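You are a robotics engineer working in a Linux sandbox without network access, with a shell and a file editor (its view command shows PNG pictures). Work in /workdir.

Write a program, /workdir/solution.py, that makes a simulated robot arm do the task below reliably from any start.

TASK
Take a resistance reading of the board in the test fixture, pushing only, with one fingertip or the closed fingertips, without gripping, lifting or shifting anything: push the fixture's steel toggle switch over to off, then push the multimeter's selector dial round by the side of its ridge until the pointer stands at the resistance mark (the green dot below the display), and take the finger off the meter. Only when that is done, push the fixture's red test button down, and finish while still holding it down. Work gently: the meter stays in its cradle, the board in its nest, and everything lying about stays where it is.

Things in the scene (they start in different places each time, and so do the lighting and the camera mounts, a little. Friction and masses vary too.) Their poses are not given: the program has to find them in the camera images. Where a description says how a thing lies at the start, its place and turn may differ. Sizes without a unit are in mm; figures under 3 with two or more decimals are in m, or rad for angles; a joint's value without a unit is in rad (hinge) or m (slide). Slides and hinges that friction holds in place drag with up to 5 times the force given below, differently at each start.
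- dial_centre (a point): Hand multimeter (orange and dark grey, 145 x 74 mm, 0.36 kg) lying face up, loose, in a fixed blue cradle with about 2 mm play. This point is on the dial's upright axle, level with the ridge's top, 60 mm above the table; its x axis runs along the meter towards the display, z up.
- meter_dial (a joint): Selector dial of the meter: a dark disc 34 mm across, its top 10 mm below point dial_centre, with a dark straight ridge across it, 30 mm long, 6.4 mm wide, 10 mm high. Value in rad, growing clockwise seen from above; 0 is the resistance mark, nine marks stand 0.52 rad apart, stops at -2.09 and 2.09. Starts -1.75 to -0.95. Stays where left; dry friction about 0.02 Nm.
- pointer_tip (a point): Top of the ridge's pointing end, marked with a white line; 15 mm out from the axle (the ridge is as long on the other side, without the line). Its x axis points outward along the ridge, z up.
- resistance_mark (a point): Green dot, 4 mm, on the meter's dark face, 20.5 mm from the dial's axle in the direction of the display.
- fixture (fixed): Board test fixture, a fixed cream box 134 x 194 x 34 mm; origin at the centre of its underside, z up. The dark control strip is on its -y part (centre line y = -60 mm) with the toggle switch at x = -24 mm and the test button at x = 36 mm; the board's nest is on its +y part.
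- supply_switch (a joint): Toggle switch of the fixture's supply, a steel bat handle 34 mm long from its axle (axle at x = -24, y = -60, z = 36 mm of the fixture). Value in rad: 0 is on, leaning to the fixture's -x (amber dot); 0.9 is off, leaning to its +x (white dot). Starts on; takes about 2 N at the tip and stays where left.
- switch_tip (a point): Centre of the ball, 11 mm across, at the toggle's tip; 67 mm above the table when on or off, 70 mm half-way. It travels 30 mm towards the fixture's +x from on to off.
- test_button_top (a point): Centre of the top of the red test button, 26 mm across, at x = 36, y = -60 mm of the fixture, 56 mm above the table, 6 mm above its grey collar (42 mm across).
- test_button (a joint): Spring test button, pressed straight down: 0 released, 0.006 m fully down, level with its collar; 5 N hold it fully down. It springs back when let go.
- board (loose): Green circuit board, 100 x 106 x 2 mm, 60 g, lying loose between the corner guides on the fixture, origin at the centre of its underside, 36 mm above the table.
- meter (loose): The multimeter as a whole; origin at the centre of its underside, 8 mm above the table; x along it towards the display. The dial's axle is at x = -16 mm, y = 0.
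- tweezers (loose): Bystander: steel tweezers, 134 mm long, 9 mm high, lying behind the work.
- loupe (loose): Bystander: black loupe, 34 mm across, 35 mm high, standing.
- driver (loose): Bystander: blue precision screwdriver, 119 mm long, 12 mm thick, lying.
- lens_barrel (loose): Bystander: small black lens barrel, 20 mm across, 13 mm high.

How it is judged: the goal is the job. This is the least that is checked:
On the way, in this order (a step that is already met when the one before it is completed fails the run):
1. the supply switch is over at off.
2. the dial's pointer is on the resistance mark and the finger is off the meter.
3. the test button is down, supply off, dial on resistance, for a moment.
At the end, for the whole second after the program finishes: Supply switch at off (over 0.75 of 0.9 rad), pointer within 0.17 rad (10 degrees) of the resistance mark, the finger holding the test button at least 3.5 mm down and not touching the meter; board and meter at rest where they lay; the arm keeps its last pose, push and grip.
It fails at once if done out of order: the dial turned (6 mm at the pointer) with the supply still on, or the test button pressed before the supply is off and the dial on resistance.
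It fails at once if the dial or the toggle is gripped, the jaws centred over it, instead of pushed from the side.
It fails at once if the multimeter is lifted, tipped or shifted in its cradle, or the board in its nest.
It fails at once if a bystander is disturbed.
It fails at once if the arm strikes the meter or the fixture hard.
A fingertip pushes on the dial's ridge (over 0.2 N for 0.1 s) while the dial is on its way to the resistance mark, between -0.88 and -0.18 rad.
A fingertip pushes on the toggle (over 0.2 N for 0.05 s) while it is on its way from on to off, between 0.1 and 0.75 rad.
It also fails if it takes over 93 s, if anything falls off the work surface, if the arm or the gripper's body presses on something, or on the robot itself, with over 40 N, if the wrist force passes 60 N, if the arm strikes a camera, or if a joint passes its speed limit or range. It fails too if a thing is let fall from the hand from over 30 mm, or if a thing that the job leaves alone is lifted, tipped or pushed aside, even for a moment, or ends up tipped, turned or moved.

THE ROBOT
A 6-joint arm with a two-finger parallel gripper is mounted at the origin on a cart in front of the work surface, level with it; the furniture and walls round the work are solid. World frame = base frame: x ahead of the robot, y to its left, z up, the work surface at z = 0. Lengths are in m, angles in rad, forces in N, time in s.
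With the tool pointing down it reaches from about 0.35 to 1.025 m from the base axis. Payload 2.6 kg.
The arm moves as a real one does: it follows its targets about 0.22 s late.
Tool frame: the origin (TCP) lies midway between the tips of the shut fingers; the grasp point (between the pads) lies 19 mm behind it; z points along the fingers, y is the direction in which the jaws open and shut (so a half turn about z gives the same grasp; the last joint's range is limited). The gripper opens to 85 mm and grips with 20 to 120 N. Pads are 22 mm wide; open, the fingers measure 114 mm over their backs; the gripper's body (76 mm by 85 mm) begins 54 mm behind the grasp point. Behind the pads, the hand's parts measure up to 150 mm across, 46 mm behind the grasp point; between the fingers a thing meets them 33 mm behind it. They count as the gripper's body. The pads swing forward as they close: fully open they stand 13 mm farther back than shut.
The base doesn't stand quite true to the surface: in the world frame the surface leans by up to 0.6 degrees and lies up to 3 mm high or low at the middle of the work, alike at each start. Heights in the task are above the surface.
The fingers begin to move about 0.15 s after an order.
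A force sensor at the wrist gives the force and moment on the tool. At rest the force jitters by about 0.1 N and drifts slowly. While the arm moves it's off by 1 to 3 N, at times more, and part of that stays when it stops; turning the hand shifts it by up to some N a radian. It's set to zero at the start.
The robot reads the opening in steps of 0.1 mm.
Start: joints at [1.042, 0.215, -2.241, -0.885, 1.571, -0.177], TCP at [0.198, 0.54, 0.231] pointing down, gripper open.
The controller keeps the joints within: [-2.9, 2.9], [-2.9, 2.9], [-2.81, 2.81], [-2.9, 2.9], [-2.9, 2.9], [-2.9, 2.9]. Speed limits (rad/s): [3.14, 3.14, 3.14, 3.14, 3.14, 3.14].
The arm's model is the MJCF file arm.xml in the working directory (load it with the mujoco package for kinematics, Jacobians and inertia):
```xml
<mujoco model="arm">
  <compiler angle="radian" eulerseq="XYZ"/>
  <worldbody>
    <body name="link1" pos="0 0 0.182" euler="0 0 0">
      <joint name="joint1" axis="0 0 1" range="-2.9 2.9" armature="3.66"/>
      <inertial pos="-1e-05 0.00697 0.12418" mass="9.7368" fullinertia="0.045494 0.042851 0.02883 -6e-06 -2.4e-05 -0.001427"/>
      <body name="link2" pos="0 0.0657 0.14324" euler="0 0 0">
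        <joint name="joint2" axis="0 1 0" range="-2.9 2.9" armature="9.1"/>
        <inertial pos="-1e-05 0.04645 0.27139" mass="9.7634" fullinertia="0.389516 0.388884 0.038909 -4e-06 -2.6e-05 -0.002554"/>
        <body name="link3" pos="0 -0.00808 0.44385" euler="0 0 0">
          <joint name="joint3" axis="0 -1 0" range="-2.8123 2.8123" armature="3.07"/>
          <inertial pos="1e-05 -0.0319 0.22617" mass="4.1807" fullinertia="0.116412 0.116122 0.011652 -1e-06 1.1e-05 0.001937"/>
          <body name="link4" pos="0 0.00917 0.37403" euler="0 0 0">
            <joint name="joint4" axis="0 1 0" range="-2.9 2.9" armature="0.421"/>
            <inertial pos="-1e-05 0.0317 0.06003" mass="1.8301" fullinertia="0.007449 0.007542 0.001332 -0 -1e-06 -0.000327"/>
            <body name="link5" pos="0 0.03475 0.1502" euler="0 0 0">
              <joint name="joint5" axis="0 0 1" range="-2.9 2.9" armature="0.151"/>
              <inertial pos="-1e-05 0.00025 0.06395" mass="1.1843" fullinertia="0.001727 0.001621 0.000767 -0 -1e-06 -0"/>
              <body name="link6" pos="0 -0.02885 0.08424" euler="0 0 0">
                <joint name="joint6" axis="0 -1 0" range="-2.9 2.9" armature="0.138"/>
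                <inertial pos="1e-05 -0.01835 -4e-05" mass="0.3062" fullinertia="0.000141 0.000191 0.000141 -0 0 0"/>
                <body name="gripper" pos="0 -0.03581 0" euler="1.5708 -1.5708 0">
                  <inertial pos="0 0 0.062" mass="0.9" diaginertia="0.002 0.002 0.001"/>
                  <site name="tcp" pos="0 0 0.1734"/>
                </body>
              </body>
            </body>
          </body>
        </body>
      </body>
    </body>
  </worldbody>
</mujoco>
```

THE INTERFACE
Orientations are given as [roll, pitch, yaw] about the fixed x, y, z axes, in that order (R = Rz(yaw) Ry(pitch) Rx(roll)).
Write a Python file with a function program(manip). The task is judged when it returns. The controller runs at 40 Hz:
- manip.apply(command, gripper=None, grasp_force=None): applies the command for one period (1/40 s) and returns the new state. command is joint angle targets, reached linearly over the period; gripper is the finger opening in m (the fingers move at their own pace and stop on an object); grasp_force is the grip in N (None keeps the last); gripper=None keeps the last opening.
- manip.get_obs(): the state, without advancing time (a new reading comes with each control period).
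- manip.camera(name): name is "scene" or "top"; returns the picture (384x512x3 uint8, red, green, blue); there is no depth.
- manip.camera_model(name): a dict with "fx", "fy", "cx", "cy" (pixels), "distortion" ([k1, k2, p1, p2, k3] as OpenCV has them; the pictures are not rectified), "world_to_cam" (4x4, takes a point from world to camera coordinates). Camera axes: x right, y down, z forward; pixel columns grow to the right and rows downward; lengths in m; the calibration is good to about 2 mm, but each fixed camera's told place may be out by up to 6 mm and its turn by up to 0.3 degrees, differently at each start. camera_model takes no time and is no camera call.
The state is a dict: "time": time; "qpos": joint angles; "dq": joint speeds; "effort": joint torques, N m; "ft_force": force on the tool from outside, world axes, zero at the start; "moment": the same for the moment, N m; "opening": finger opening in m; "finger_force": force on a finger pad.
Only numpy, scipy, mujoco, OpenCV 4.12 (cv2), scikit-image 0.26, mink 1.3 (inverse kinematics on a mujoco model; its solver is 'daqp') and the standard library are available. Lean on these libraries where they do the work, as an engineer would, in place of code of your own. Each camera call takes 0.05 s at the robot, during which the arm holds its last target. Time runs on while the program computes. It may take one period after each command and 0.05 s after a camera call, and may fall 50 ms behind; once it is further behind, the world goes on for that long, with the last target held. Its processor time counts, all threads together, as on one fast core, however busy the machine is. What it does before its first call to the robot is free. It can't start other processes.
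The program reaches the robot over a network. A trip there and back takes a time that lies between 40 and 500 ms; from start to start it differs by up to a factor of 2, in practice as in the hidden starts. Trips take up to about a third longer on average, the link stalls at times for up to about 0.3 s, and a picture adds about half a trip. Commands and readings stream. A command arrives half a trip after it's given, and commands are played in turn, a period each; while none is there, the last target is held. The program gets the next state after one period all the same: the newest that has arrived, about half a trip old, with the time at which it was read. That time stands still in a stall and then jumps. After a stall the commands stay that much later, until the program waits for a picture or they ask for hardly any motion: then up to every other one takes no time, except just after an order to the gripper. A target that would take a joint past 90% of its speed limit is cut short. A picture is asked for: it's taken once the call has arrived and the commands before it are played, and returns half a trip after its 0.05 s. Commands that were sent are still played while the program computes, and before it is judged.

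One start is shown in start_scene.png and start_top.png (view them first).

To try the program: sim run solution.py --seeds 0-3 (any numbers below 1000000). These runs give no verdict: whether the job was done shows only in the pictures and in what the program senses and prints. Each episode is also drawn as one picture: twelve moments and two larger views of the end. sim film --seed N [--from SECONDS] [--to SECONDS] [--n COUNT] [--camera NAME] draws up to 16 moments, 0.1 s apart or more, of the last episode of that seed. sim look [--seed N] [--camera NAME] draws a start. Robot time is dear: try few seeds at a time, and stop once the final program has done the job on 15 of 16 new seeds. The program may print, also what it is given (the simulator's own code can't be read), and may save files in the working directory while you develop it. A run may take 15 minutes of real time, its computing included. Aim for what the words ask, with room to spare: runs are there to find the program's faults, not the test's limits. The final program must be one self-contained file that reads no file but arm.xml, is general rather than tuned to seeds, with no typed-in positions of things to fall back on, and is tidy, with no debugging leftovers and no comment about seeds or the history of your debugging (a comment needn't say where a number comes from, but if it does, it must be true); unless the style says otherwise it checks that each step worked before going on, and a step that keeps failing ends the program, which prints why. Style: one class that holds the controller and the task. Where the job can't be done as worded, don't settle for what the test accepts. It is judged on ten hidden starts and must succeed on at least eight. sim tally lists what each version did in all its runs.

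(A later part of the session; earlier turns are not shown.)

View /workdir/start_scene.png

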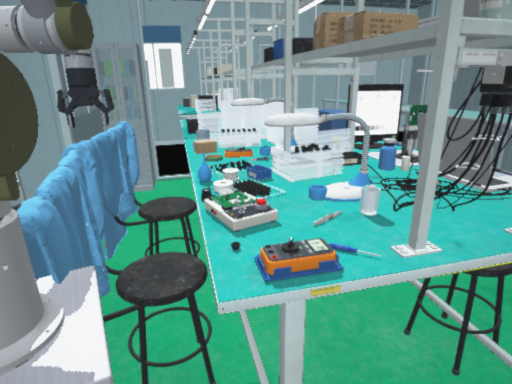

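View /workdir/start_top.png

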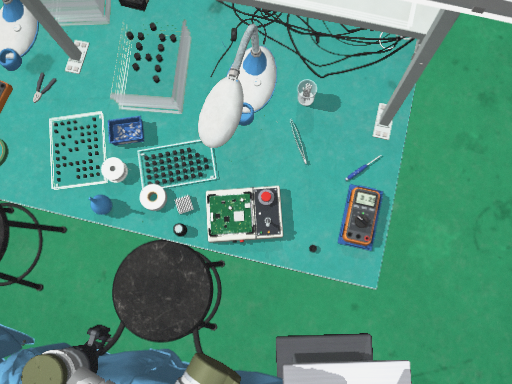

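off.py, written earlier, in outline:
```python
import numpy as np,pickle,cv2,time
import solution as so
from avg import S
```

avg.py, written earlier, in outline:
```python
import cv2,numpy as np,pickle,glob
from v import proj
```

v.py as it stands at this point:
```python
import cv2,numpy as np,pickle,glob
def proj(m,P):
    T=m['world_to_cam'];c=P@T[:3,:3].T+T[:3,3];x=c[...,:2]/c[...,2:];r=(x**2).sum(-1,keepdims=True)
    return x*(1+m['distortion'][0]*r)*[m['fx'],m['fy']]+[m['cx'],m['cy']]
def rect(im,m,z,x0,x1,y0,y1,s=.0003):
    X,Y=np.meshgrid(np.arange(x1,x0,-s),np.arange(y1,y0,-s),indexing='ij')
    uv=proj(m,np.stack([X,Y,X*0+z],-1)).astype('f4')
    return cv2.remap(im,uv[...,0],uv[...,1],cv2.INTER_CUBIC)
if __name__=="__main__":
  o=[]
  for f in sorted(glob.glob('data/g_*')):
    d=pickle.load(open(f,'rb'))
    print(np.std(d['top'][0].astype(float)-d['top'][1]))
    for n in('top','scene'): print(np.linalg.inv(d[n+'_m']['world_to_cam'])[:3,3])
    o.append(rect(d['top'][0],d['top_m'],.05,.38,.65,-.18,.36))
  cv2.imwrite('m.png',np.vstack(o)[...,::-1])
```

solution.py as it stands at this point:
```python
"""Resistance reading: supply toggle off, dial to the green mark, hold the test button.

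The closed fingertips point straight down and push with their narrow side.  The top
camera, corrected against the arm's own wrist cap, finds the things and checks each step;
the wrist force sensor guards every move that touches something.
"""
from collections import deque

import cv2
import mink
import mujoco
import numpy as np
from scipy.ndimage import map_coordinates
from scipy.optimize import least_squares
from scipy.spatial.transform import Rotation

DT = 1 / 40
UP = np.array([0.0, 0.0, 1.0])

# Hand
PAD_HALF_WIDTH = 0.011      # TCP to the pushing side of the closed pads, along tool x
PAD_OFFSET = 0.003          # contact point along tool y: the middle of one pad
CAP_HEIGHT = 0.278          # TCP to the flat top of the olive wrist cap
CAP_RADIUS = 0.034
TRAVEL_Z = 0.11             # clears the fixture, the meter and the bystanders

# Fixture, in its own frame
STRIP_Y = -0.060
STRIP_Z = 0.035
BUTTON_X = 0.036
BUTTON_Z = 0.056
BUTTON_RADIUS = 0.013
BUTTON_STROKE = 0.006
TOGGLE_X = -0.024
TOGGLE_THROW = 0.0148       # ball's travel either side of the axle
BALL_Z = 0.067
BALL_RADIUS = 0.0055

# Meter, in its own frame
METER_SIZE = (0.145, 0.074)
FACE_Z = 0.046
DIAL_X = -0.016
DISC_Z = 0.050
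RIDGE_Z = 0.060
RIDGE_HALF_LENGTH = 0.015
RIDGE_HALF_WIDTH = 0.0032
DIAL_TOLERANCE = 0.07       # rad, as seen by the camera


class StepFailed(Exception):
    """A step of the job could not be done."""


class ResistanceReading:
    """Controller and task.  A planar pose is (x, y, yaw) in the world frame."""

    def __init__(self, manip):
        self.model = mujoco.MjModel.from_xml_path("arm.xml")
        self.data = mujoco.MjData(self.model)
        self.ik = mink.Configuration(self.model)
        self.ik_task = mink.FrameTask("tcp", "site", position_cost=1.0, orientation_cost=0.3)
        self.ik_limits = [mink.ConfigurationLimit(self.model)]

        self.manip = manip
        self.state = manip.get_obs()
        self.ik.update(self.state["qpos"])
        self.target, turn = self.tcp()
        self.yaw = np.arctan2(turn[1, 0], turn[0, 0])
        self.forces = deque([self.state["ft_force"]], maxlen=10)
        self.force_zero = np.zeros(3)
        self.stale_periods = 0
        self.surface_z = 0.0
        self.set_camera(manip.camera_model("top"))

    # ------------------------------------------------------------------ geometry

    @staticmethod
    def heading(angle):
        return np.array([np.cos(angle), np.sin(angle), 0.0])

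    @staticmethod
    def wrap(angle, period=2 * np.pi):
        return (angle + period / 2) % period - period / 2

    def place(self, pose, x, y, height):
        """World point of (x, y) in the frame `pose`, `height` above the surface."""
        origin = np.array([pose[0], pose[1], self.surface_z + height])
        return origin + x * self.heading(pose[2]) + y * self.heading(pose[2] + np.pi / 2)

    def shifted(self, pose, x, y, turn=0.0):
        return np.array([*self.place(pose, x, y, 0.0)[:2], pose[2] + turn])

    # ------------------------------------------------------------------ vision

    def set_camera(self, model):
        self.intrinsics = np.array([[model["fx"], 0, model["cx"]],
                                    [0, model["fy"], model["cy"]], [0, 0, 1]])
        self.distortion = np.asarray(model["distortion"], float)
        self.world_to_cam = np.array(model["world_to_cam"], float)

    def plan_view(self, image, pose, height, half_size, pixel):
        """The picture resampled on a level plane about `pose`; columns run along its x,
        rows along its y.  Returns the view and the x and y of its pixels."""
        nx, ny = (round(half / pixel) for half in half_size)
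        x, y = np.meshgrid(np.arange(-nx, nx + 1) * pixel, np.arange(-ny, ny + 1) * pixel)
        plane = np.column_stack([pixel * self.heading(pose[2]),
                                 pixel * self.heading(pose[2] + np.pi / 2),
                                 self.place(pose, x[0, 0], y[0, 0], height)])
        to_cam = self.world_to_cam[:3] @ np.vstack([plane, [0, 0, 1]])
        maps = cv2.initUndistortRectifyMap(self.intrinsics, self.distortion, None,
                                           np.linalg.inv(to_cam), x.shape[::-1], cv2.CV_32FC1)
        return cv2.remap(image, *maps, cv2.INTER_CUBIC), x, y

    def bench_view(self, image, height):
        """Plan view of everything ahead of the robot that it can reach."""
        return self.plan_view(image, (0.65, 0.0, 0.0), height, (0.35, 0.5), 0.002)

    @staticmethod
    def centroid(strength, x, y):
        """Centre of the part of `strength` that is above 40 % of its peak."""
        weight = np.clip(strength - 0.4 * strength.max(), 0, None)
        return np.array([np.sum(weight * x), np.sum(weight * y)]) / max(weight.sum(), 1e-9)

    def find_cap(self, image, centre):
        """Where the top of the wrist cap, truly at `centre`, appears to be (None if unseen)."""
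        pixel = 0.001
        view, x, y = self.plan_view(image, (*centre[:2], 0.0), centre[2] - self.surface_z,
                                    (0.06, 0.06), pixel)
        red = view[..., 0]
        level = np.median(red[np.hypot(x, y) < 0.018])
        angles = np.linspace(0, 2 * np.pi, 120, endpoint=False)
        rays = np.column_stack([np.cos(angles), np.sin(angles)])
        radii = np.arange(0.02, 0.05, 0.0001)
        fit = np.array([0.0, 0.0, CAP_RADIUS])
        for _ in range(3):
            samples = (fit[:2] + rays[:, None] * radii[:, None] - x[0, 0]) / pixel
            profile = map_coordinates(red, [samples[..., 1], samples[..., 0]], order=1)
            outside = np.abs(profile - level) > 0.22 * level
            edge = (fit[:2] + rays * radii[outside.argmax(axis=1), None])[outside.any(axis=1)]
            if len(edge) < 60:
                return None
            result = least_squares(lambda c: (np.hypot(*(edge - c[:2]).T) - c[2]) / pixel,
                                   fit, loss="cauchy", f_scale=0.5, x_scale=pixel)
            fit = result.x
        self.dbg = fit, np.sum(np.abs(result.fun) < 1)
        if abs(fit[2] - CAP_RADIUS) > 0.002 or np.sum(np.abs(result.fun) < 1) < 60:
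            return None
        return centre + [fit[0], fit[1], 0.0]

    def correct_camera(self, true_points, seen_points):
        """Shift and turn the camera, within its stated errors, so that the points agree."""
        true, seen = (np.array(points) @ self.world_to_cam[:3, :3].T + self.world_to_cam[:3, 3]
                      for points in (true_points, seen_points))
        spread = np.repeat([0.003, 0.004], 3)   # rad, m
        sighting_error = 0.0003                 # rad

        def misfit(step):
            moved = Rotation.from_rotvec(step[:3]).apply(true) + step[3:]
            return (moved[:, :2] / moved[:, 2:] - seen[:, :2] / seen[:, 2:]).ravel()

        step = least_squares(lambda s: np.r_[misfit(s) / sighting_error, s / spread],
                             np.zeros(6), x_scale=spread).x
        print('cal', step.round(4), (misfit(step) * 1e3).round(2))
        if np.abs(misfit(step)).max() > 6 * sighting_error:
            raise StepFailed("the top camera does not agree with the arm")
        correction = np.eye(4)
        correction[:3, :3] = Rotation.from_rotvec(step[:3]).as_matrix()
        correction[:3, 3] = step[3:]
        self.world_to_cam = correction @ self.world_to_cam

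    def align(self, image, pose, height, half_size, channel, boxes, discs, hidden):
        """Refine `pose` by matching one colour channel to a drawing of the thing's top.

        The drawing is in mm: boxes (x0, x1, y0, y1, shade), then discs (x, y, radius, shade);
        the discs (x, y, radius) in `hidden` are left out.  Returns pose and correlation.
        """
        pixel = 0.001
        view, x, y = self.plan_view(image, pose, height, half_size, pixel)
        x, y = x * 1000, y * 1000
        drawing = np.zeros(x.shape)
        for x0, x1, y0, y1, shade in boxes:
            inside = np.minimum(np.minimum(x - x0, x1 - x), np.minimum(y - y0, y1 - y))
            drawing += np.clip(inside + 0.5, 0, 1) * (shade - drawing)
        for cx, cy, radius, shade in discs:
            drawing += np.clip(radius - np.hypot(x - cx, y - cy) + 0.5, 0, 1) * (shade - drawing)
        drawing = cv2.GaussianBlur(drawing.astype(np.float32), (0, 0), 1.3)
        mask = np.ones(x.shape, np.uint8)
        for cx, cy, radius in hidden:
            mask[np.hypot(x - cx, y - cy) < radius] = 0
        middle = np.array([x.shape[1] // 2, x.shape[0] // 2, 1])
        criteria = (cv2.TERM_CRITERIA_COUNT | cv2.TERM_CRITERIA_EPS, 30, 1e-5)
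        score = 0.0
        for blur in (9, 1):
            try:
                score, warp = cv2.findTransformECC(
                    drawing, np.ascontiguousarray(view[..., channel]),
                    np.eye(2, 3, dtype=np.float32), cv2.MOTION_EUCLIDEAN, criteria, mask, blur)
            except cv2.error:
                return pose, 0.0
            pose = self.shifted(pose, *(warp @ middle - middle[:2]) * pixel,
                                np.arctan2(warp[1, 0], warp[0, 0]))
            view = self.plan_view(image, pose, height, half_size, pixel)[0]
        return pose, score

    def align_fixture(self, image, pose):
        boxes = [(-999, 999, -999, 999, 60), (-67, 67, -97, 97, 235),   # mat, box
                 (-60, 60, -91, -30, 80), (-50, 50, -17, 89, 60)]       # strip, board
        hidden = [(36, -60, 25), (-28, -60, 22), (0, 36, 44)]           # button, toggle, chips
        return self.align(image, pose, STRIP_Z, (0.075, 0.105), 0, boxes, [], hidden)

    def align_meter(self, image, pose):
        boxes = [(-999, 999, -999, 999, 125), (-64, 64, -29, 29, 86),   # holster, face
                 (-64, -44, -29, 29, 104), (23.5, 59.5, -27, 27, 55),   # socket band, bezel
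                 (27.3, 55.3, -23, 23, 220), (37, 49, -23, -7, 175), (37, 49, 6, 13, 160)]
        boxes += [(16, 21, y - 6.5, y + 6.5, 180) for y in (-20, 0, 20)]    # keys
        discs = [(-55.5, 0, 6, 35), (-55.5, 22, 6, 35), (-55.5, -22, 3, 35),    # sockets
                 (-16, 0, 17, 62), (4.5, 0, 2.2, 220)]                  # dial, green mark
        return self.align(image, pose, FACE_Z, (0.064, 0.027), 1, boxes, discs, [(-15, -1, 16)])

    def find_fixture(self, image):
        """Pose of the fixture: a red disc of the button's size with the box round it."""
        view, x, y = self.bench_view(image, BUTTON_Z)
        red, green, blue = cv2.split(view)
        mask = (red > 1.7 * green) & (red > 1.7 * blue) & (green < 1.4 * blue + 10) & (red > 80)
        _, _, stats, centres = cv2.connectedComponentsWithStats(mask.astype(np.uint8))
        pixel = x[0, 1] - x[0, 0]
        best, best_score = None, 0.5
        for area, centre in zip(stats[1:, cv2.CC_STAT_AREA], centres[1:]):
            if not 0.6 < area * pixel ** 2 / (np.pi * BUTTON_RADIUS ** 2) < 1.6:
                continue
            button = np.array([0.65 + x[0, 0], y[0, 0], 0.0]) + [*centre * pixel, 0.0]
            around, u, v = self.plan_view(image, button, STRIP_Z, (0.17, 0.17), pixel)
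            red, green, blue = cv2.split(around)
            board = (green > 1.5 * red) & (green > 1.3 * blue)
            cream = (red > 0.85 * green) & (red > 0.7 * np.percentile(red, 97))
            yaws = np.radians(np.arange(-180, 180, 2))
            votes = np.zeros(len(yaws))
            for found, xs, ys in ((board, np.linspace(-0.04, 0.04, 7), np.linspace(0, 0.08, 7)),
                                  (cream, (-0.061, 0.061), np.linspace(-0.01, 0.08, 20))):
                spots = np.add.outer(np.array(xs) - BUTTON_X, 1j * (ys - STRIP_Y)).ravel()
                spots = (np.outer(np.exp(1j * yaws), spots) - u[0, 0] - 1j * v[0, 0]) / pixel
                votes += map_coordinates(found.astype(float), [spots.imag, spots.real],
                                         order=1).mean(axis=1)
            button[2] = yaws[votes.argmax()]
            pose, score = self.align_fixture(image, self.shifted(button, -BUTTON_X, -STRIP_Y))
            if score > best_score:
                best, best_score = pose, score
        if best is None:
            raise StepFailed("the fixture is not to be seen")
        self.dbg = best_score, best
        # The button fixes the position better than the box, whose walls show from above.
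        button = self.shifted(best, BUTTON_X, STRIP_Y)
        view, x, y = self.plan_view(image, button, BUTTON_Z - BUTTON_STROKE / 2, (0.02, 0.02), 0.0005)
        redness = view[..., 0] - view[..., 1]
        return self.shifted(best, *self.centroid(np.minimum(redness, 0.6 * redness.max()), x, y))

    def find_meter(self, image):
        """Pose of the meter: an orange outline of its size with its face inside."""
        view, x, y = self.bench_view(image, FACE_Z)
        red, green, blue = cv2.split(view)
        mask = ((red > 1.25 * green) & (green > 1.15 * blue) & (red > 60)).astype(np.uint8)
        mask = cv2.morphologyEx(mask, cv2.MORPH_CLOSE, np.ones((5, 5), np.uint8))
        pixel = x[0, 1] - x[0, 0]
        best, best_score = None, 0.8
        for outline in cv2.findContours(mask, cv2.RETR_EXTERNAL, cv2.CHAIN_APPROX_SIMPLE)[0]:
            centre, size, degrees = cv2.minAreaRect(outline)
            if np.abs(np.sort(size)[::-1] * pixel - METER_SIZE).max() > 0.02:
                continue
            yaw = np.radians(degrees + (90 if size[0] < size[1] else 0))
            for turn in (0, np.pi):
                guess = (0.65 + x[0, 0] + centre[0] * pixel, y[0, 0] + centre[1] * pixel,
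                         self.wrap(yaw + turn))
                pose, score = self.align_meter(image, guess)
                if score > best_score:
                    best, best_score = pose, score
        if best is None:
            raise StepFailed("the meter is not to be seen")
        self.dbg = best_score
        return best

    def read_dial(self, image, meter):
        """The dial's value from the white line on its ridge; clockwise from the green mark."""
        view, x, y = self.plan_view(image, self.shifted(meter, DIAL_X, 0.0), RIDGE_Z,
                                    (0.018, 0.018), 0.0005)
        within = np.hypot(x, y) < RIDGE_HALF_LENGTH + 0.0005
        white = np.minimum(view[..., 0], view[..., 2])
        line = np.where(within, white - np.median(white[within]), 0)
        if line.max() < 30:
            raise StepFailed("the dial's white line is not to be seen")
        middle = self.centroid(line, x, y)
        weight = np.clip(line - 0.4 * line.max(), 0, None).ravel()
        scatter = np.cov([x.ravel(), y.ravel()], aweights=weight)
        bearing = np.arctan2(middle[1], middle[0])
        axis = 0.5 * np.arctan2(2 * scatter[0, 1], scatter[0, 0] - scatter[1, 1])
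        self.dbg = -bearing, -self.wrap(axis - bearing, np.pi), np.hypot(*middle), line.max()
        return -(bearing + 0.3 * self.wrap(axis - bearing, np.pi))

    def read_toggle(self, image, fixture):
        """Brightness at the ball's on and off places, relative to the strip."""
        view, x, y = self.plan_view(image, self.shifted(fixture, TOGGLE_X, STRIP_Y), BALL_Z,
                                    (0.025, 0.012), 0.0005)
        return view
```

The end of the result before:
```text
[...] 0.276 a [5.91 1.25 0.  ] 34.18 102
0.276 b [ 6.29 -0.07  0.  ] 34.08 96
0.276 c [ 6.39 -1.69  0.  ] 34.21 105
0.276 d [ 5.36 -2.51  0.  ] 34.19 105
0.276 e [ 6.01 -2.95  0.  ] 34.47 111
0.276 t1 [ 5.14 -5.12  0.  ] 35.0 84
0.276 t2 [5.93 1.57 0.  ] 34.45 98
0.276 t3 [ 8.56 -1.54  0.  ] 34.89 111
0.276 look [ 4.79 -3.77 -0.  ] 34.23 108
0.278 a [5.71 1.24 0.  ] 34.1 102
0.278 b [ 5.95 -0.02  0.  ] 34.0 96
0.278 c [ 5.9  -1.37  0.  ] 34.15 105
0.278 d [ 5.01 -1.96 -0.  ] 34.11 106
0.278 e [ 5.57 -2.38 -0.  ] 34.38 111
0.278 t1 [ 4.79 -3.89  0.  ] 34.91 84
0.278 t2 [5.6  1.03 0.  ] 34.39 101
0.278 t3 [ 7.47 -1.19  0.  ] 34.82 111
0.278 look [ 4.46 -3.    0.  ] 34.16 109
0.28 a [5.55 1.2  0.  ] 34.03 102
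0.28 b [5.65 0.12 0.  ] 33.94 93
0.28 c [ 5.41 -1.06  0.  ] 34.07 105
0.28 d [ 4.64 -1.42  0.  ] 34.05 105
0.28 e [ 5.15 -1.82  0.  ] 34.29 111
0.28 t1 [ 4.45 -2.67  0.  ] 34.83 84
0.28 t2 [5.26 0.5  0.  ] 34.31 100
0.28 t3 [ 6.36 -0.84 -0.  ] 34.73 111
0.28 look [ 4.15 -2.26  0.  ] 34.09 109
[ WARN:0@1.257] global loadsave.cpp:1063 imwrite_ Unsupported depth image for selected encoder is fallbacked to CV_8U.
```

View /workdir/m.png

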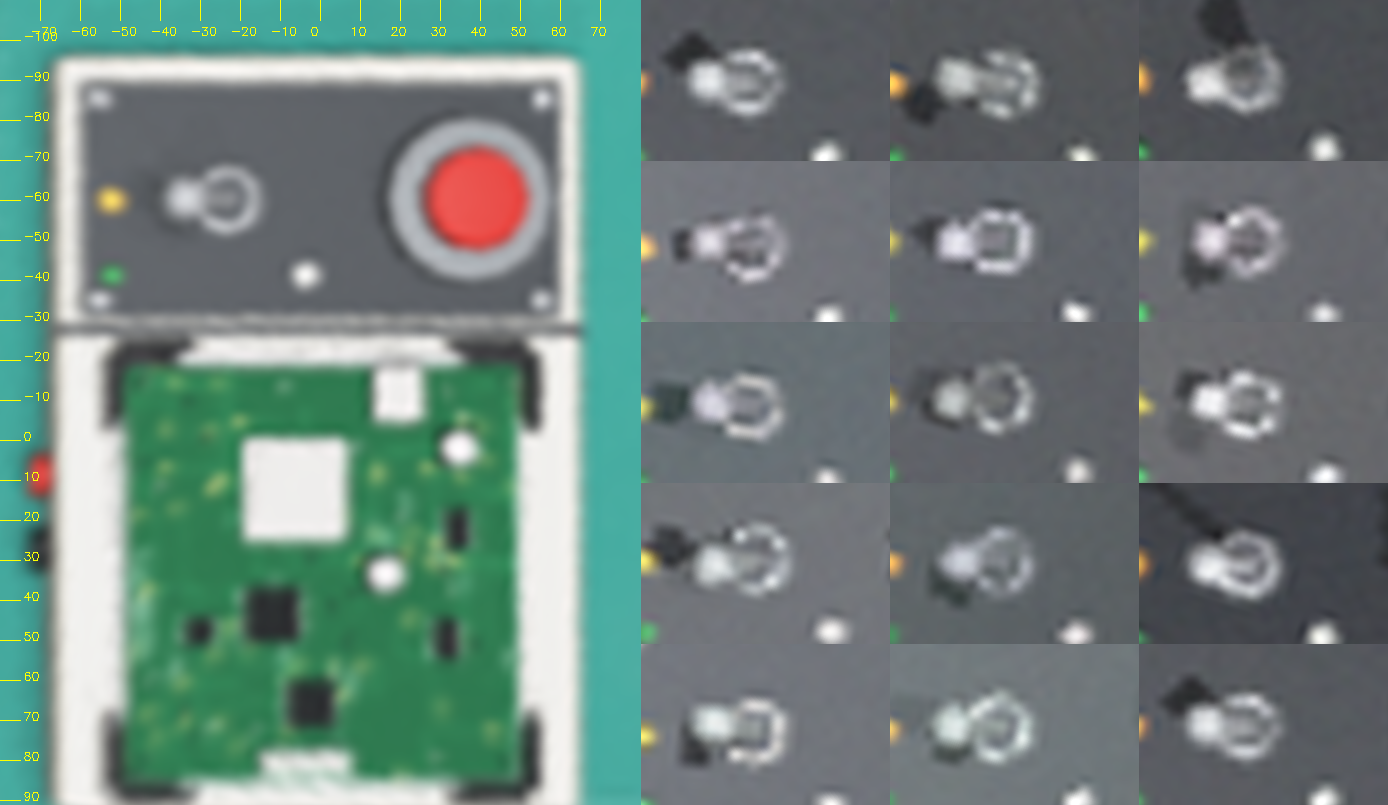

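```bash
cd /workdir; sed -i 's/CAP_HEIGHT = 0.278/CAP_HEIGHT = 0.2835/' solution.py; cat > face.py <<'E'
from off import *
from avg import G
from v import proj
o=[]
for g in G:
    t=mk(g['top_m']);im=np.mean(g['top'],0).astype('f4');me=t.find_meter(im);d=t.read_dial(im,me)
    sc=np.mean(g['scene'],0).astype('f4');m=g['scene_m']
    c=proj(m,t.place(me,-.016,0,.05));c=np.round(c).astype(int);k=16
    B=cv2.resize(sc[c[1]-25:c[1]+25,c[0]-45:c[0]+55]*1.3,None,fx=k,fy=k,interpolation=cv2.INTER_CUBIC)
    def P(p,col,r=3):
        u=(proj(m,p)-c+[45.5,25.5])*k;cv2.circle(B,tuple(u.astype(int)),r,col,-1)
    cen=t.place(me,-.016,0,.06)
    for r in(-.015,0,.015):P(cen+r*t.heading(me[2]-d),(255,255,0),4)
    for a in np.linspace(0,6.28,30):P(cen-[0,0,.01]+.017*t.heading(a),(0,255,255))
    for x,y in((.0045,0),(-.0555,-.022),(-.0555,0),(-.0555,.022),(.0553,.023),(.0553,-.023),(.0273,-.023),(.0273,.023)):P(t.place(me,x,y,.046),(255,0,255),4)
    o.append(B)
cv2.imwrite('m.png',np.clip(np.vstack(o),0,255).astype('u1')[...,::-1])
E
python face.py
```

View /workdir/m.png

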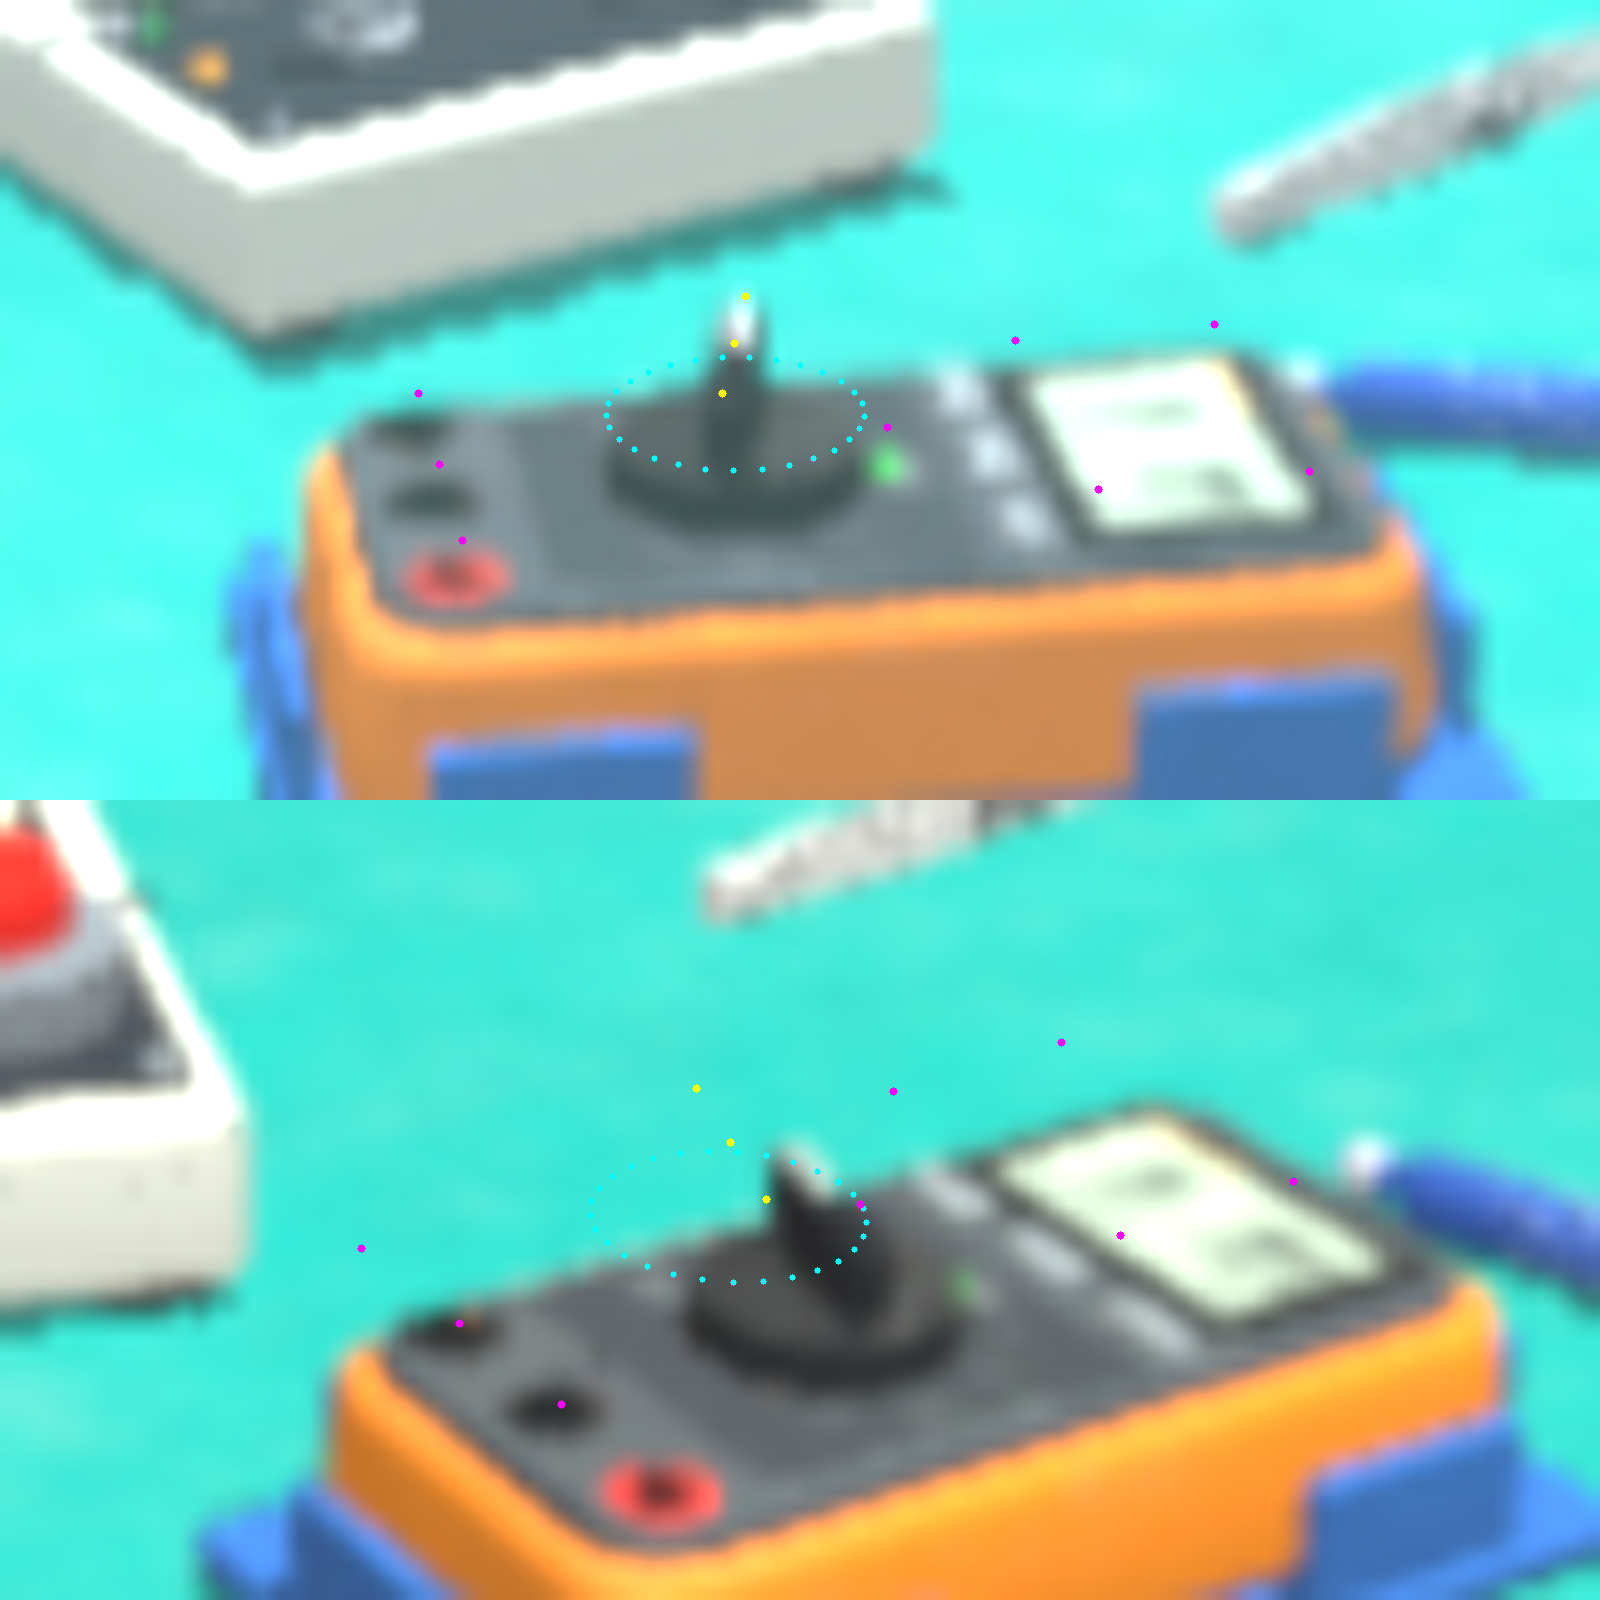

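```bash
cd /workdir; python - <<'E'
s=open('solution.py').read()
s=s.replace("FACE_Z = 0.046","FACE_Z = 0.042")
a=s.index("    def align(self");b=s.index("    def find_fixture")
s=s[:a]+'''    def align(self, image, pose, height, half_size, channel, boxes, discs, hidden):
        """Refine `pose` by matching one colour channel to a drawing of the thing's top.

        The drawing is in mm: boxes (x0, x1, y0, y1, shade), then discs (x, y, radius, shade);
        the boxes (x0, x1, y0, y1) in `hidden` are left out.  Returns pose and correlation.
        """
        pixel = 0.001
        view, x, y = self.plan_view(image, pose, height, half_size, pixel)
        x, y = x * 1000, y * 1000
        drawing = np.zeros(x.shape)
        for x0, x1, y0, y1, shade in boxes:
            inside = np.minimum(np.minimum(x - x0, x1 - x), np.minimum(y - y0, y1 - y))
            drawing += np.clip(inside + 0.5, 0, 1) * (shade - drawing)
        for cx, cy, radius, shade in discs:
            drawing += np.clip(radius - np.hypot(x - cx, y - cy) + 0.5, 0, 1) * (shade - drawing)
        drawing = cv2.GaussianBlur(drawing.astype(np.float32), (0, 0), 1.3)
        mask = np.ones(x.shape, np.uint8)
        for x0, x1, y0, y1 in hidden:
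            mask[(x0 < x) & (x < x1) & (y0 < y) & (y < y1)] = 0
        middle = np.array([x.shape[1] // 2, x.shape[0] // 2, 1])
        criteria = (cv2.TERM_CRITERIA_COUNT | cv2.TERM_CRITERIA_EPS, 30, 1e-5)
        score = 0.0
        for blur in (9, 1):
            try:
                score, warp = cv2.findTransformECC(
                    drawing, np.ascontiguousarray(view[..., channel]),
                    np.eye(2, 3, dtype=np.float32), cv2.MOTION_EUCLIDEAN, criteria, mask, blur)
            except cv2.error:
                return pose, 0.0
            pose = self.shifted(pose, *(warp @ middle - middle[:2]) * pixel,
                                np.arctan2(warp[1, 0], warp[0, 0]))
            view = self.plan_view(image, pose, height, half_size, pixel)[0]
        return pose, score

    def align_fixture(self, image, pose):
        boxes = [(-999, 999, -999, 999, 60), (-66, 66, -96, 96, 235),       # mat, box
                 (-60, 60, -90, -30, 80), (-66, 66, -28.5, -26.5, 70),      # strip, seam
                 (-50, 50, -19, 87, 60)]                                    # board
        boxes += [(*xs, *ys, 50) for xs in ((-54.5, -33), (33, 54.5))       # corner guides
                  for ys in ((-24, -2), (69, 91))]
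        hidden = [(-56, 60, -86, -34), (-44, 44, -16, 84)]                  # controls, chips
        return self.align(image, pose, STRIP_Z, (0.072, 0.102), 0, boxes, [], hidden)

    def align_meter(self, image, pose):
        boxes = [(-999, 999, -999, 999, 125), (-64, 64, -29, 29, 86),       # holster, face
                 (-64, -44, -29, 29, 104), (23.5, 59.5, -27, 27, 55),       # socket band, bezel
                 (27.3, 55.3, -23, 23, 220)]                                # display
        boxes += [(16, 21, y - 6.5, y + 6.5, 180) for y in (-20, 0, 20)]    # keys
        discs = [(-55.5, 0, 6, 35), (-55.5, 22, 6, 35), (-55.5, -22, 3, 35),    # sockets
                 (4.5, 0, 2.2, 220)]                                        # green mark
        hidden = [(-37, 2, -99, 99), (33, 51, -99, 17)]                     # dial, digits
        return self.align(image, pose, FACE_Z, (0.064, 0.027), 1, boxes, discs, hidden)

'''+s[b:]
a=s.index("    def read_toggle")
s=s[:a]+'''    def toggle_is_off(self, image, fixture):
        """Whether the toggle's bright ball shows at the off end of its travel."""
        view, x, y = self.plan_view(image, self.shifted(fixture, TOGGLE_X, STRIP_Y), BALL_Z,
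                                    (0.026, 0.012), 0.0005)
        grey = cv2.GaussianBlur(view.mean(axis=2), (0, 0), 4)
        strip = np.median(grey[x > 0.008])
        ball = np.where((x > 0.008) & (np.abs(y) < 0.006), grey - strip, 0)
        ball_x = x.flat[ball.argmax()]
        self.dbg = ball_x, y.flat[ball.argmax()], ball.max(), strip
        return ball.max() > 0.3 * strip and ball_x > TOGGLE_THROW - 0.003

    def picture(self):
        self.settle()
        return self.manip.camera("top").astype(np.float32)

    # ------------------------------------------------------------------ motion

    def tcp(self):
        """Measured position of the TCP and orientation of the tool."""
        self.data.qpos[:] = self.state["qpos"]
        mujoco.mj_kinematics(self.model, self.data)
        site = self.data.site("tcp")
        return site.xpos.copy(), site.xmat.reshape(3, 3).copy()

    def force(self, periods=3):
        """Wrist force since the last tare, averaged over the last few periods."""
        return np.mean(list(self.forces)[-periods:], axis=0) - self.force_zero

    def command(self, position, yaw):
        """Send one period's target, with the closed fingers pointing down."""
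        self.target, self.yaw = np.array(position), yaw
        self.ik_task.set_target(mink.SE3.from_rotation_and_translation(
            mink.SO3.from_rpy_radians(np.pi, 0.0, yaw), self.target))
        for _ in range(2):
            self.ik.integrate_inplace(mink.solve_ik(self.ik, [self.ik_task], DT, "daqp",
                                                    damping=1e-8, limits=self.ik_limits), DT)
        last_time = self.state["time"]
        self.state = self.manip.apply(self.ik.q)
        self.stale_periods = self.stale_periods + 1 if self.state["time"] == last_time else 0
        self.forces.append(self.state["ft_force"])

    def hold(self, seconds):
        for _ in range(round(seconds / DT)):
            self.command(self.target, self.yaw)

    def settle(self):
        """Wait until the arm has caught up with its target and stands still."""
        calm = 0
        for _ in range(round(2.0 / DT)):
            self.hold(DT)
            arrived = np.abs(self.state["qpos"] - self.ik.q).max() < 0.01
            still = np.abs(self.state["dq"]).max() < 0.004 and not self.stale_periods
            calm = calm + 1 if arrived and still else 0
            if calm >= 3:
                return

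    def tare(self):
        self.settle()
        self.hold(0.15)
        self.force_zero = np.mean(list(self.forces)[-8:], axis=0)

    def move(self, position, yaw=None, speed=0.25):
        """Smooth straight move through free space."""
        start, start_yaw = self.target, self.yaw
        turn = 0.0 if yaw is None else yaw - start_yaw
        distance = np.linalg.norm(position - start)
        seconds = max(0.3, 1.5 * distance / speed, np.sqrt(6 * distance / 0.8), abs(turn) / 0.9)
        for u in np.linspace(0, 1, round(seconds / DT) + 1)[1:]:
            u = u * u * (3 - 2 * u)
            self.command(start + u * (position - start), start_yaw + u * turn)

    def rise(self):
        self.move(np.array([*self.target[:2], max(self.target[2], TRAVEL_Z)]), speed=0.15)

    def travel(self, position, yaw=None):
        """Go up, then across to above `position`."""
        if self.target[2] < TRAVEL_Z:
            self.rise()
        self.move(np.array([*position[:2], max(position[2], TRAVEL_Z)]), yaw)

    def tool_yaw(self, direction, position):
        """Of the two yaws that put tool x along `direction`, the one nearer the wrist's middle."""
        bearing = np.arctan2(position[1], position[0])
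        return bearing + self.wrap(direction - bearing, np.pi)

    def follow(self, path, seconds, stop):
        """Run along path(u) = (position, yaw), u from 0 to 1, pausing while the link stalls.
        Returns True as soon as stop() does, False at the end of the path."""
        for u in np.linspace(0, 1, max(round(seconds / DT), 1) + 1)[1:]:
            while self.stale_periods > 2:
                self.hold(DT)
            self.command(*path(u))
            if stop():
                return True
        return False

    def glide(self, position, speed, stop):
        """Guarded straight move at a steady speed."""
        start, yaw = self.target, self.yaw
        return self.follow(lambda u: (start + u * (position - start), yaw),
                           np.linalg.norm(position - start) / speed, stop)

    def feel_down(self, lowest, speed):
        """Lower the fingertips until they touch; the height of the touch, None if none came."""
        self.tare()
        if not self.glide(np.array([*self.target[:2], lowest]), speed,
                          lambda: self.force(2)[2] > TOUCH_FORCE):
            return None
        return self.tcp()[0][2]

    def lower_beside(self, position, what):
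        """Come down from above to `position`, where nothing should be touched."""
        self.move(position + 0.018 * UP, speed=0.12)
        self.tare()
        if self.glide(position, 0.015, lambda: self.force()[2] > 3.0):
            self.rise()
            raise StepFailed(f"the fingertips met something on the way down beside the {what}")

    # ------------------------------------------------------------------ task

    def close_fingers(self):
        self.state = self.manip.apply(self.ik.q, gripper=0.0, grasp_force=60.0)

    def calibrate(self, toggle, dial):
        """Show the wrist cap to the top camera at two heights over the work."""
        middle = (toggle + dial) / 2
        stations = [(*(middle[:2] + [-0.06, 0.06]), 0.32), (*(middle[:2] + [-0.01, -0.08]), 0.32),
                    (*dial[:2], TRAVEL_Z), (*toggle[:2], TRAVEL_Z)]
        true_points, seen_points = [], []
        for station in stations:
            self.move(np.array(station), 0.0, speed=0.35)
            image = self.picture()
            position, turn = self.tcp()
            cap = position - CAP_HEIGHT * turn[:, 2]
            seen = self.find_cap(image, cap)
            if seen is not None:
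                true_points.append(cap)
                seen_points.append(seen)
        if len(true_points) < 3:
            raise StepFailed("the top camera does not see the wrist cap")
        self.correct_camera(true_points, seen_points)

    def push_toggle(self, fixture):
        """Push the toggle's ball along the fixture's x until its stop is felt."""
        forward = self.heading(fixture[2])

        def behind_ball(ball_x):
            return self.place(fixture, TOGGLE_X + ball_x - BALL_RADIUS - PAD_HALF_WIDTH,
                              STRIP_Y + PAD_OFFSET, BALL_Z - 0.005)

        def push():
            return -self.force() @ forward

        start = behind_ball(-TOGGLE_THROW - 0.006)
        self.travel(start, self.tool_yaw(fixture[2], start))
        self.lower_beside(start, "toggle")
        self.tare()
        if not self.glide(behind_ball(TOGGLE_THROW - 0.004), 0.010, lambda: push() > JAM_FORCE):
            drag = push()
            self.glide(behind_ball(TOGGLE_THROW + 0.005), 0.0025, lambda: push() > drag + 2.5)
        self.move(self.target - 0.008 * forward, speed=0.04)
        self.rise()

    def switch_off(self, fixture, dial):
        for _ in range(ATTEMPTS):
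            self.push_toggle(fixture)
            self.travel(dial)
            if self.toggle_is_off(self.picture(), fixture):
                print("supply switch is off")
                return
        raise StepFailed("the supply switch does not go over to off")

    def look_at_dial(self, meter):
        """Stand aside and read the meter's pose and the dial's value."""
        dial = self.place(meter, DIAL_X, 0.0, RIDGE_Z)
        camera = np.linalg.inv(self.world_to_cam)[:3, 3]
        away = np.sign(dial[1] - camera[1])
        for aside in (0.12, 0.18):
            self.travel(dial + [-0.03, away * aside, 0.0])
            image = self.picture()
            pose, score = self.align_meter(image, meter)
            value = self.read_dial(image, pose) if score > 0.85 else None
            if value is not None:
                return pose, value
        raise StepFailed("the dial cannot be read")

    def at_ridge(self, meter, value, sense, clearance, gap=0.0):
        """TCP position and push direction for a pad at the pointer's corner, with the dial at
        `value`, to turn it clockwise (`sense` 1) or back (-1).  The pad leans away from the
        ridge's inner part, so that it pushes at the full radius."""
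        corner = self.place(self.shifted(meter, DIAL_X, 0.0, -value), RIDGE_HALF_LENGTH,
                            sense * RIDGE_HALF_WIDTH, DISC_Z + clearance)
        outward = meter[2] - value - sense * PAD_LEAN
        direction = outward - sense * np.pi / 2
        return (corner - PAD_OFFSET * self.heading(outward)
                - (PAD_HALF_WIDTH + gap) * self.heading(direction)), direction

    def measure_surface(self, meter, value):
        """Touch the dial's disc beside the ridge to learn how high the surface lies here."""
        above, direction = self.at_ridge(meter, value, 1, 0.0055, RIDGE_GAP)
        self.travel(above, self.tool_yaw(direction + value / 2, above) - value / 2)
        self.lower_beside(above, "ridge")
        touch = self.feel_down(above[2] - 0.012, 0.0015)
        self.command(np.array([*above[:2], self.tcp()[0][2] + 0.001]), self.yaw)
        if touch is None:
            raise StepFailed("the dial's disc is not where it was seen")
        self.surface_z = touch - DISC_Z

    def push_dial(self, meter, value, goal):
        """Sweep the pointer from `value` to `goal`.  The pad sinks a little as it goes, so
        that its friction holds the meter down in the cradle."""
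        sense = np.sign(goal - value)
        start, start_direction = self.at_ridge(meter, value, sense, HIGH_CLEARANCE, RIDGE_GAP)
        half_sweep = (goal - value) / 2
        start_yaw = self.tool_yaw(start_direction - half_sweep, start) + half_sweep
        if self.target[2] < self.surface_z + RIDGE_Z:
            self.move(start, start_yaw, speed=0.03)
        else:
            self.travel(start, start_yaw)
            self.lower_beside(start, "ridge")
        self.tare()

        def pose(angle):
            share = (angle - value) / (goal - value)
            clearance = np.interp(share, (0, 1), (HIGH_CLEARANCE, LOW_CLEARANCE))
            return self.at_ridge(meter, angle, sense, clearance)[0], start_yaw - (angle - value)

        def jammed():
            return np.linalg.norm(self.force()) > JAM_FORCE

        end, end_direction = self.at_ridge(meter, goal, sense, LOW_CLEARANCE)
        forward = self.heading(end_direction)
        stuck = (self.glide(pose(value)[0], 0.005, jammed)
                 or self.follow(lambda u: pose(value + u * (goal - value)),
                                max(abs(goal - value) / DIAL_SPEED, 0.8), jammed))
        if not stuck:
            # The arm yields under the push: make up what the fingertips fell short.
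            self.hold(0.6)
            short = np.clip((end - self.tcp()[0]) @ forward, 0.0, 0.003)
            self.glide(self.target + short * forward, 0.004, jammed)
            self.hold(0.5)
        retreat = self.heading(start_direction + self.yaw - start_yaw)
        self.move(self.target - 0.006 * retreat, speed=0.02)
        self.rise()
        if stuck:
            raise StepFailed("the dial is jammed")

    def select_resistance(self, meter, image):
        value = self.read_dial(image, meter)
        if value is None:
            meter, value = self.look_at_dial(meter)
        self.measure_surface(meter, value)
        meter = self.align_meter(image, meter)[0]
        for _ in range(ATTEMPTS):
            self.push_dial(meter, value, 0.0)
            old = meter
            meter, value = self.look_at_dial(meter)
            print(f"pointer is {value:+.3f} rad from the resistance mark", self.dbg, (meter-old)*1e3, self.state['time'])
            if abs(value) < DIAL_TOLERANCE:
                return
        raise StepFailed("the pointer does not come to rest on the resistance mark")

    def hold_button(self, fixture):
        """Press the test button to its stop and keep it there."""
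        top = self.place(fixture, BUTTON_X, STRIP_Y, BUTTON_Z)
        self.travel(top, self.tool_yaw(fixture[2], top))
        self.move(top + 0.006 * UP, speed=0.1)
        touch = self.feel_down(top[2] - 0.007, 0.003)
        if touch is None:
            raise StepFailed("the test button is not where it was seen")

        def at_stop():
            return self.force()[2] > BUTTON_FORCE

        top[2] = touch
        if not self.glide(top - 0.004 * UP, 0.004, at_stop):
            self.glide(top - (BUTTON_STROKE + 0.001) * UP, 0.001, at_stop)
        self.hold(1.0)
        depth, force = touch - self.tcp()[0][2], self.force(10)[2]
        if depth < 0.004 or force < 2.5:
            raise StepFailed(f"the test button went down only {depth * 1000:.1f} mm "
                             f"under {force:.1f} N")
        print(f"holding the test button {depth * 1000:.1f} mm down with {force:.1f} N")

    def run(self):
        self.close_fingers()
        image = self.picture()
        fixture, meter = self.find_fixture(image), self.find_meter(image)
        self.calibrate(self.place(fixture, TOGGLE_X - 0.03, STRIP_Y, BALL_Z),
                       self.place(meter, DIAL_X, 0.0, RIDGE_Z))
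        if self.state["opening"] > 0.002:
            raise StepFailed("the fingers do not close")
        fixture, meter = self.find_fixture(image), self.find_meter(image)
        self.switch_off(fixture, self.place(meter, DIAL_X, 0.0, RIDGE_Z))
        self.select_resistance(meter, image)
        self.hold_button(fixture)


def program(manip):
    try:
        ResistanceReading(manip).run()
    except StepFailed as reason:
        print(f"Stopped: {reason}")
'''
s=s.replace('''            raise StepFailed("the dial's white line is not to be seen")''',"            return None")
s=s.replace('''DIAL_TOLERANCE = 0.07       # rad, as seen by the camera
''','''
# Pushing
TOUCH_FORCE = 0.8           # N
JAM_FORCE = 18.0            # N, well above the stiffest toggle or dial
BUTTON_FORCE = 6.0          # N
PAD_LEAN = 0.2              # rad between the pad's side and the ridge's side
RIDGE_GAP = 0.004           # left between pad and ridge on the way down
HIGH_CLEARANCE = 0.005      # fingertips over the disc at the start of a sweep
LOW_CLEARANCE = 0.002       # and at its end
DIAL_SPEED = 0.3            # rad/s
DIAL_TOLERANCE = 0.07       # rad, as seen by the camera
ATTEMPTS = 3
''')
open('solution.py','w').write(s)
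E
cat > tail.py <<'E'

def program(manip):
    import pickle,sys
    log=[];pics=[]
    class D(ResistanceReading):
        def command(s,p,y):
            super().command(p,y); f=sys._getframe(1);n=[]
            while f and len(n)<5: n.append(f.f_code.co_name);f=f.f_back
            log.append((s.state['time'],s.target.copy(),y,s.tcp()[0],s.state['ft_force']-s.force_zero,'<'.join(n),s.state['dq']))
        def picture(s):
            i=super().picture();pics.append((s.state['time'],i.astype('u1'),s.tcp()));return i
        def toggle_is_off(s,*a):
            r=super().toggle_is_off(*a);print('tog',np.round(s.dbg,4) if hasattr(s,'dbg') else r);return r
        def push_toggle(s,f): s.fix=f; super().push_toggle(f)
        def push_dial(s,m,*a):
            print('push_dial',m.round(4),np.round(a,3),'surf',round(s.surface_z*1e3,2));s.met=m; super().push_dial(m,*a)
    t=D(manip)
    try: t.run()
    except StepFailed as r: print('Stopped',r)
    finally:
        pickle.dump(dict(log=log,pics=pics,cam=dict(manip.camera_model('top'),world_to_cam=t.world_to_cam),cam0=manip.camera_model('top'),sz=t.surface_z,fix=getattr(t,'fix',None),met=getattr(t,'met',None)),open('data/r_%03d.pkl'%len(__import__('glob').glob('data/r_*')),'wb'))
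E
python off.py 2>&1| tail -15; cat solution.py tail.py > dev.py
```

```text
0.278 look [ 4.46 -3.   34.16] 109
[0.576 0.228 0.008] 0.92 [0.6 0.1] [ 0.523 -0.015 -0.407] 0.97 [-0.1  0. ] [-1.372000e+00  2.730000e-02  8.300000e-03  1.443573e+02] 0.06
[ 0.476  0.159 -0.316] 0.95 [ 0.4 -0.1] [ 0.546 -0.053 -0.012] 0.97 [-0.6  0.1] [-1.35450e+00  7.98000e-02  7.30000e-03  1.35799e+02] 0.07
[ 0.589  0.165 -0.494] 0.89 [0.6 0.9] [ 0.483  0.007 -0.482] 0.98 [-0.3 -0.4] [-1.551500e+00  3.220000e-02  7.600000e-03  1.401132e+02] 0.08
[0.554 0.227 0.16 ] 0.91 [0.  0.7] [ 0.601  0.029 -0.066] 0.97 [-0.5  0.3] [-1.245500e+00  5.450000e-02  7.000000e-03  1.714097e+02] 0.06
[ 0.546  0.254 -0.065] 0.93 [ 0.8 -0.1] [ 0.552 -0.012  0.143] 0.97 [-0.9 -0.4] [-1.080200e+00  5.560000e-02  6.600000e-03  1.445838e+02] 0.05
[ 0.573  0.225 -0.13 ] 0.83 [0.2 1. ] [0.512 0.017 0.296] 0.97 [0.1 0.1] [-1.630100e+00 -1.410000e-01  6.700000e-03  1.577788e+02] 0.06
[ 0.574  0.161 -0.173] 0.91 [0.3 0.8] [ 0.615 -0.062 -0.238] 0.97 [-0.4  0.3] [-1.217200e+00 -2.780000e-02  6.600000e-03  1.116451e+02] 0.06
[ 0.547  0.252 -0.313] 0.91 [ 0.3 -1.1] [ 0.521 -0.011 -0.265] 0.97 [-0.6 -0.2] [-1.194700e+00  9.670000e-02  6.300000e-03  1.191748e+02] 0.05
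[ 0.572  0.189 -0.245] 0.91 [0.6 0.4] [ 0.539 -0.043 -0.298] 0.97 [-0.2 -0.4] [-1.628500e+00 -3.700000e-02  6.900000e-03  1.321418e+02] 0.05
[ 0.531  0.254 -0.193] 0.88 [0.4 1.2] [0.514 0.034 0.292] 0.97 [-0.4 -0.3] [-1.695500e+00 -1.140000e-02  7.000000e-03  1.124157e+02] 0.05
[ 0.586  0.264 -0.03 ] 0.85 [-0.1  0.6] [0.566 0.028 0.144] 0.96 [ 0.1 -0.1] [-1.441700e+00  3.220000e-02  6.500000e-03  1.244818e+02] 0.05
[ 0.562  0.169 -0.324] 0.94 [ 1.1 -0.1] [ 0.494 -0.006 -0.276] 0.97 [-0.5  0.1] [-9.777000e-01 -8.000000e-03  6.500000e-03  1.263468e+02] 0.07
[ 0.537  0.142 -0.089] 0.84 [-0.2  0.8] [ 0.581 -0.036 -0.123] 0.97 [-0.3 -0.1] [-9.694000e-01 -2.250000e-02  7.100000e-03  1.311074e+02] 0.07
[ 0.548  0.186 -0.184] 0.94 [0.4 0. ] [ 0.52  -0.016 -0.485] 0.97 [-0.8  0. ] [-1.262900e+00  2.551000e-01  5.800000e-03  1.439471e+02] 0.06
```

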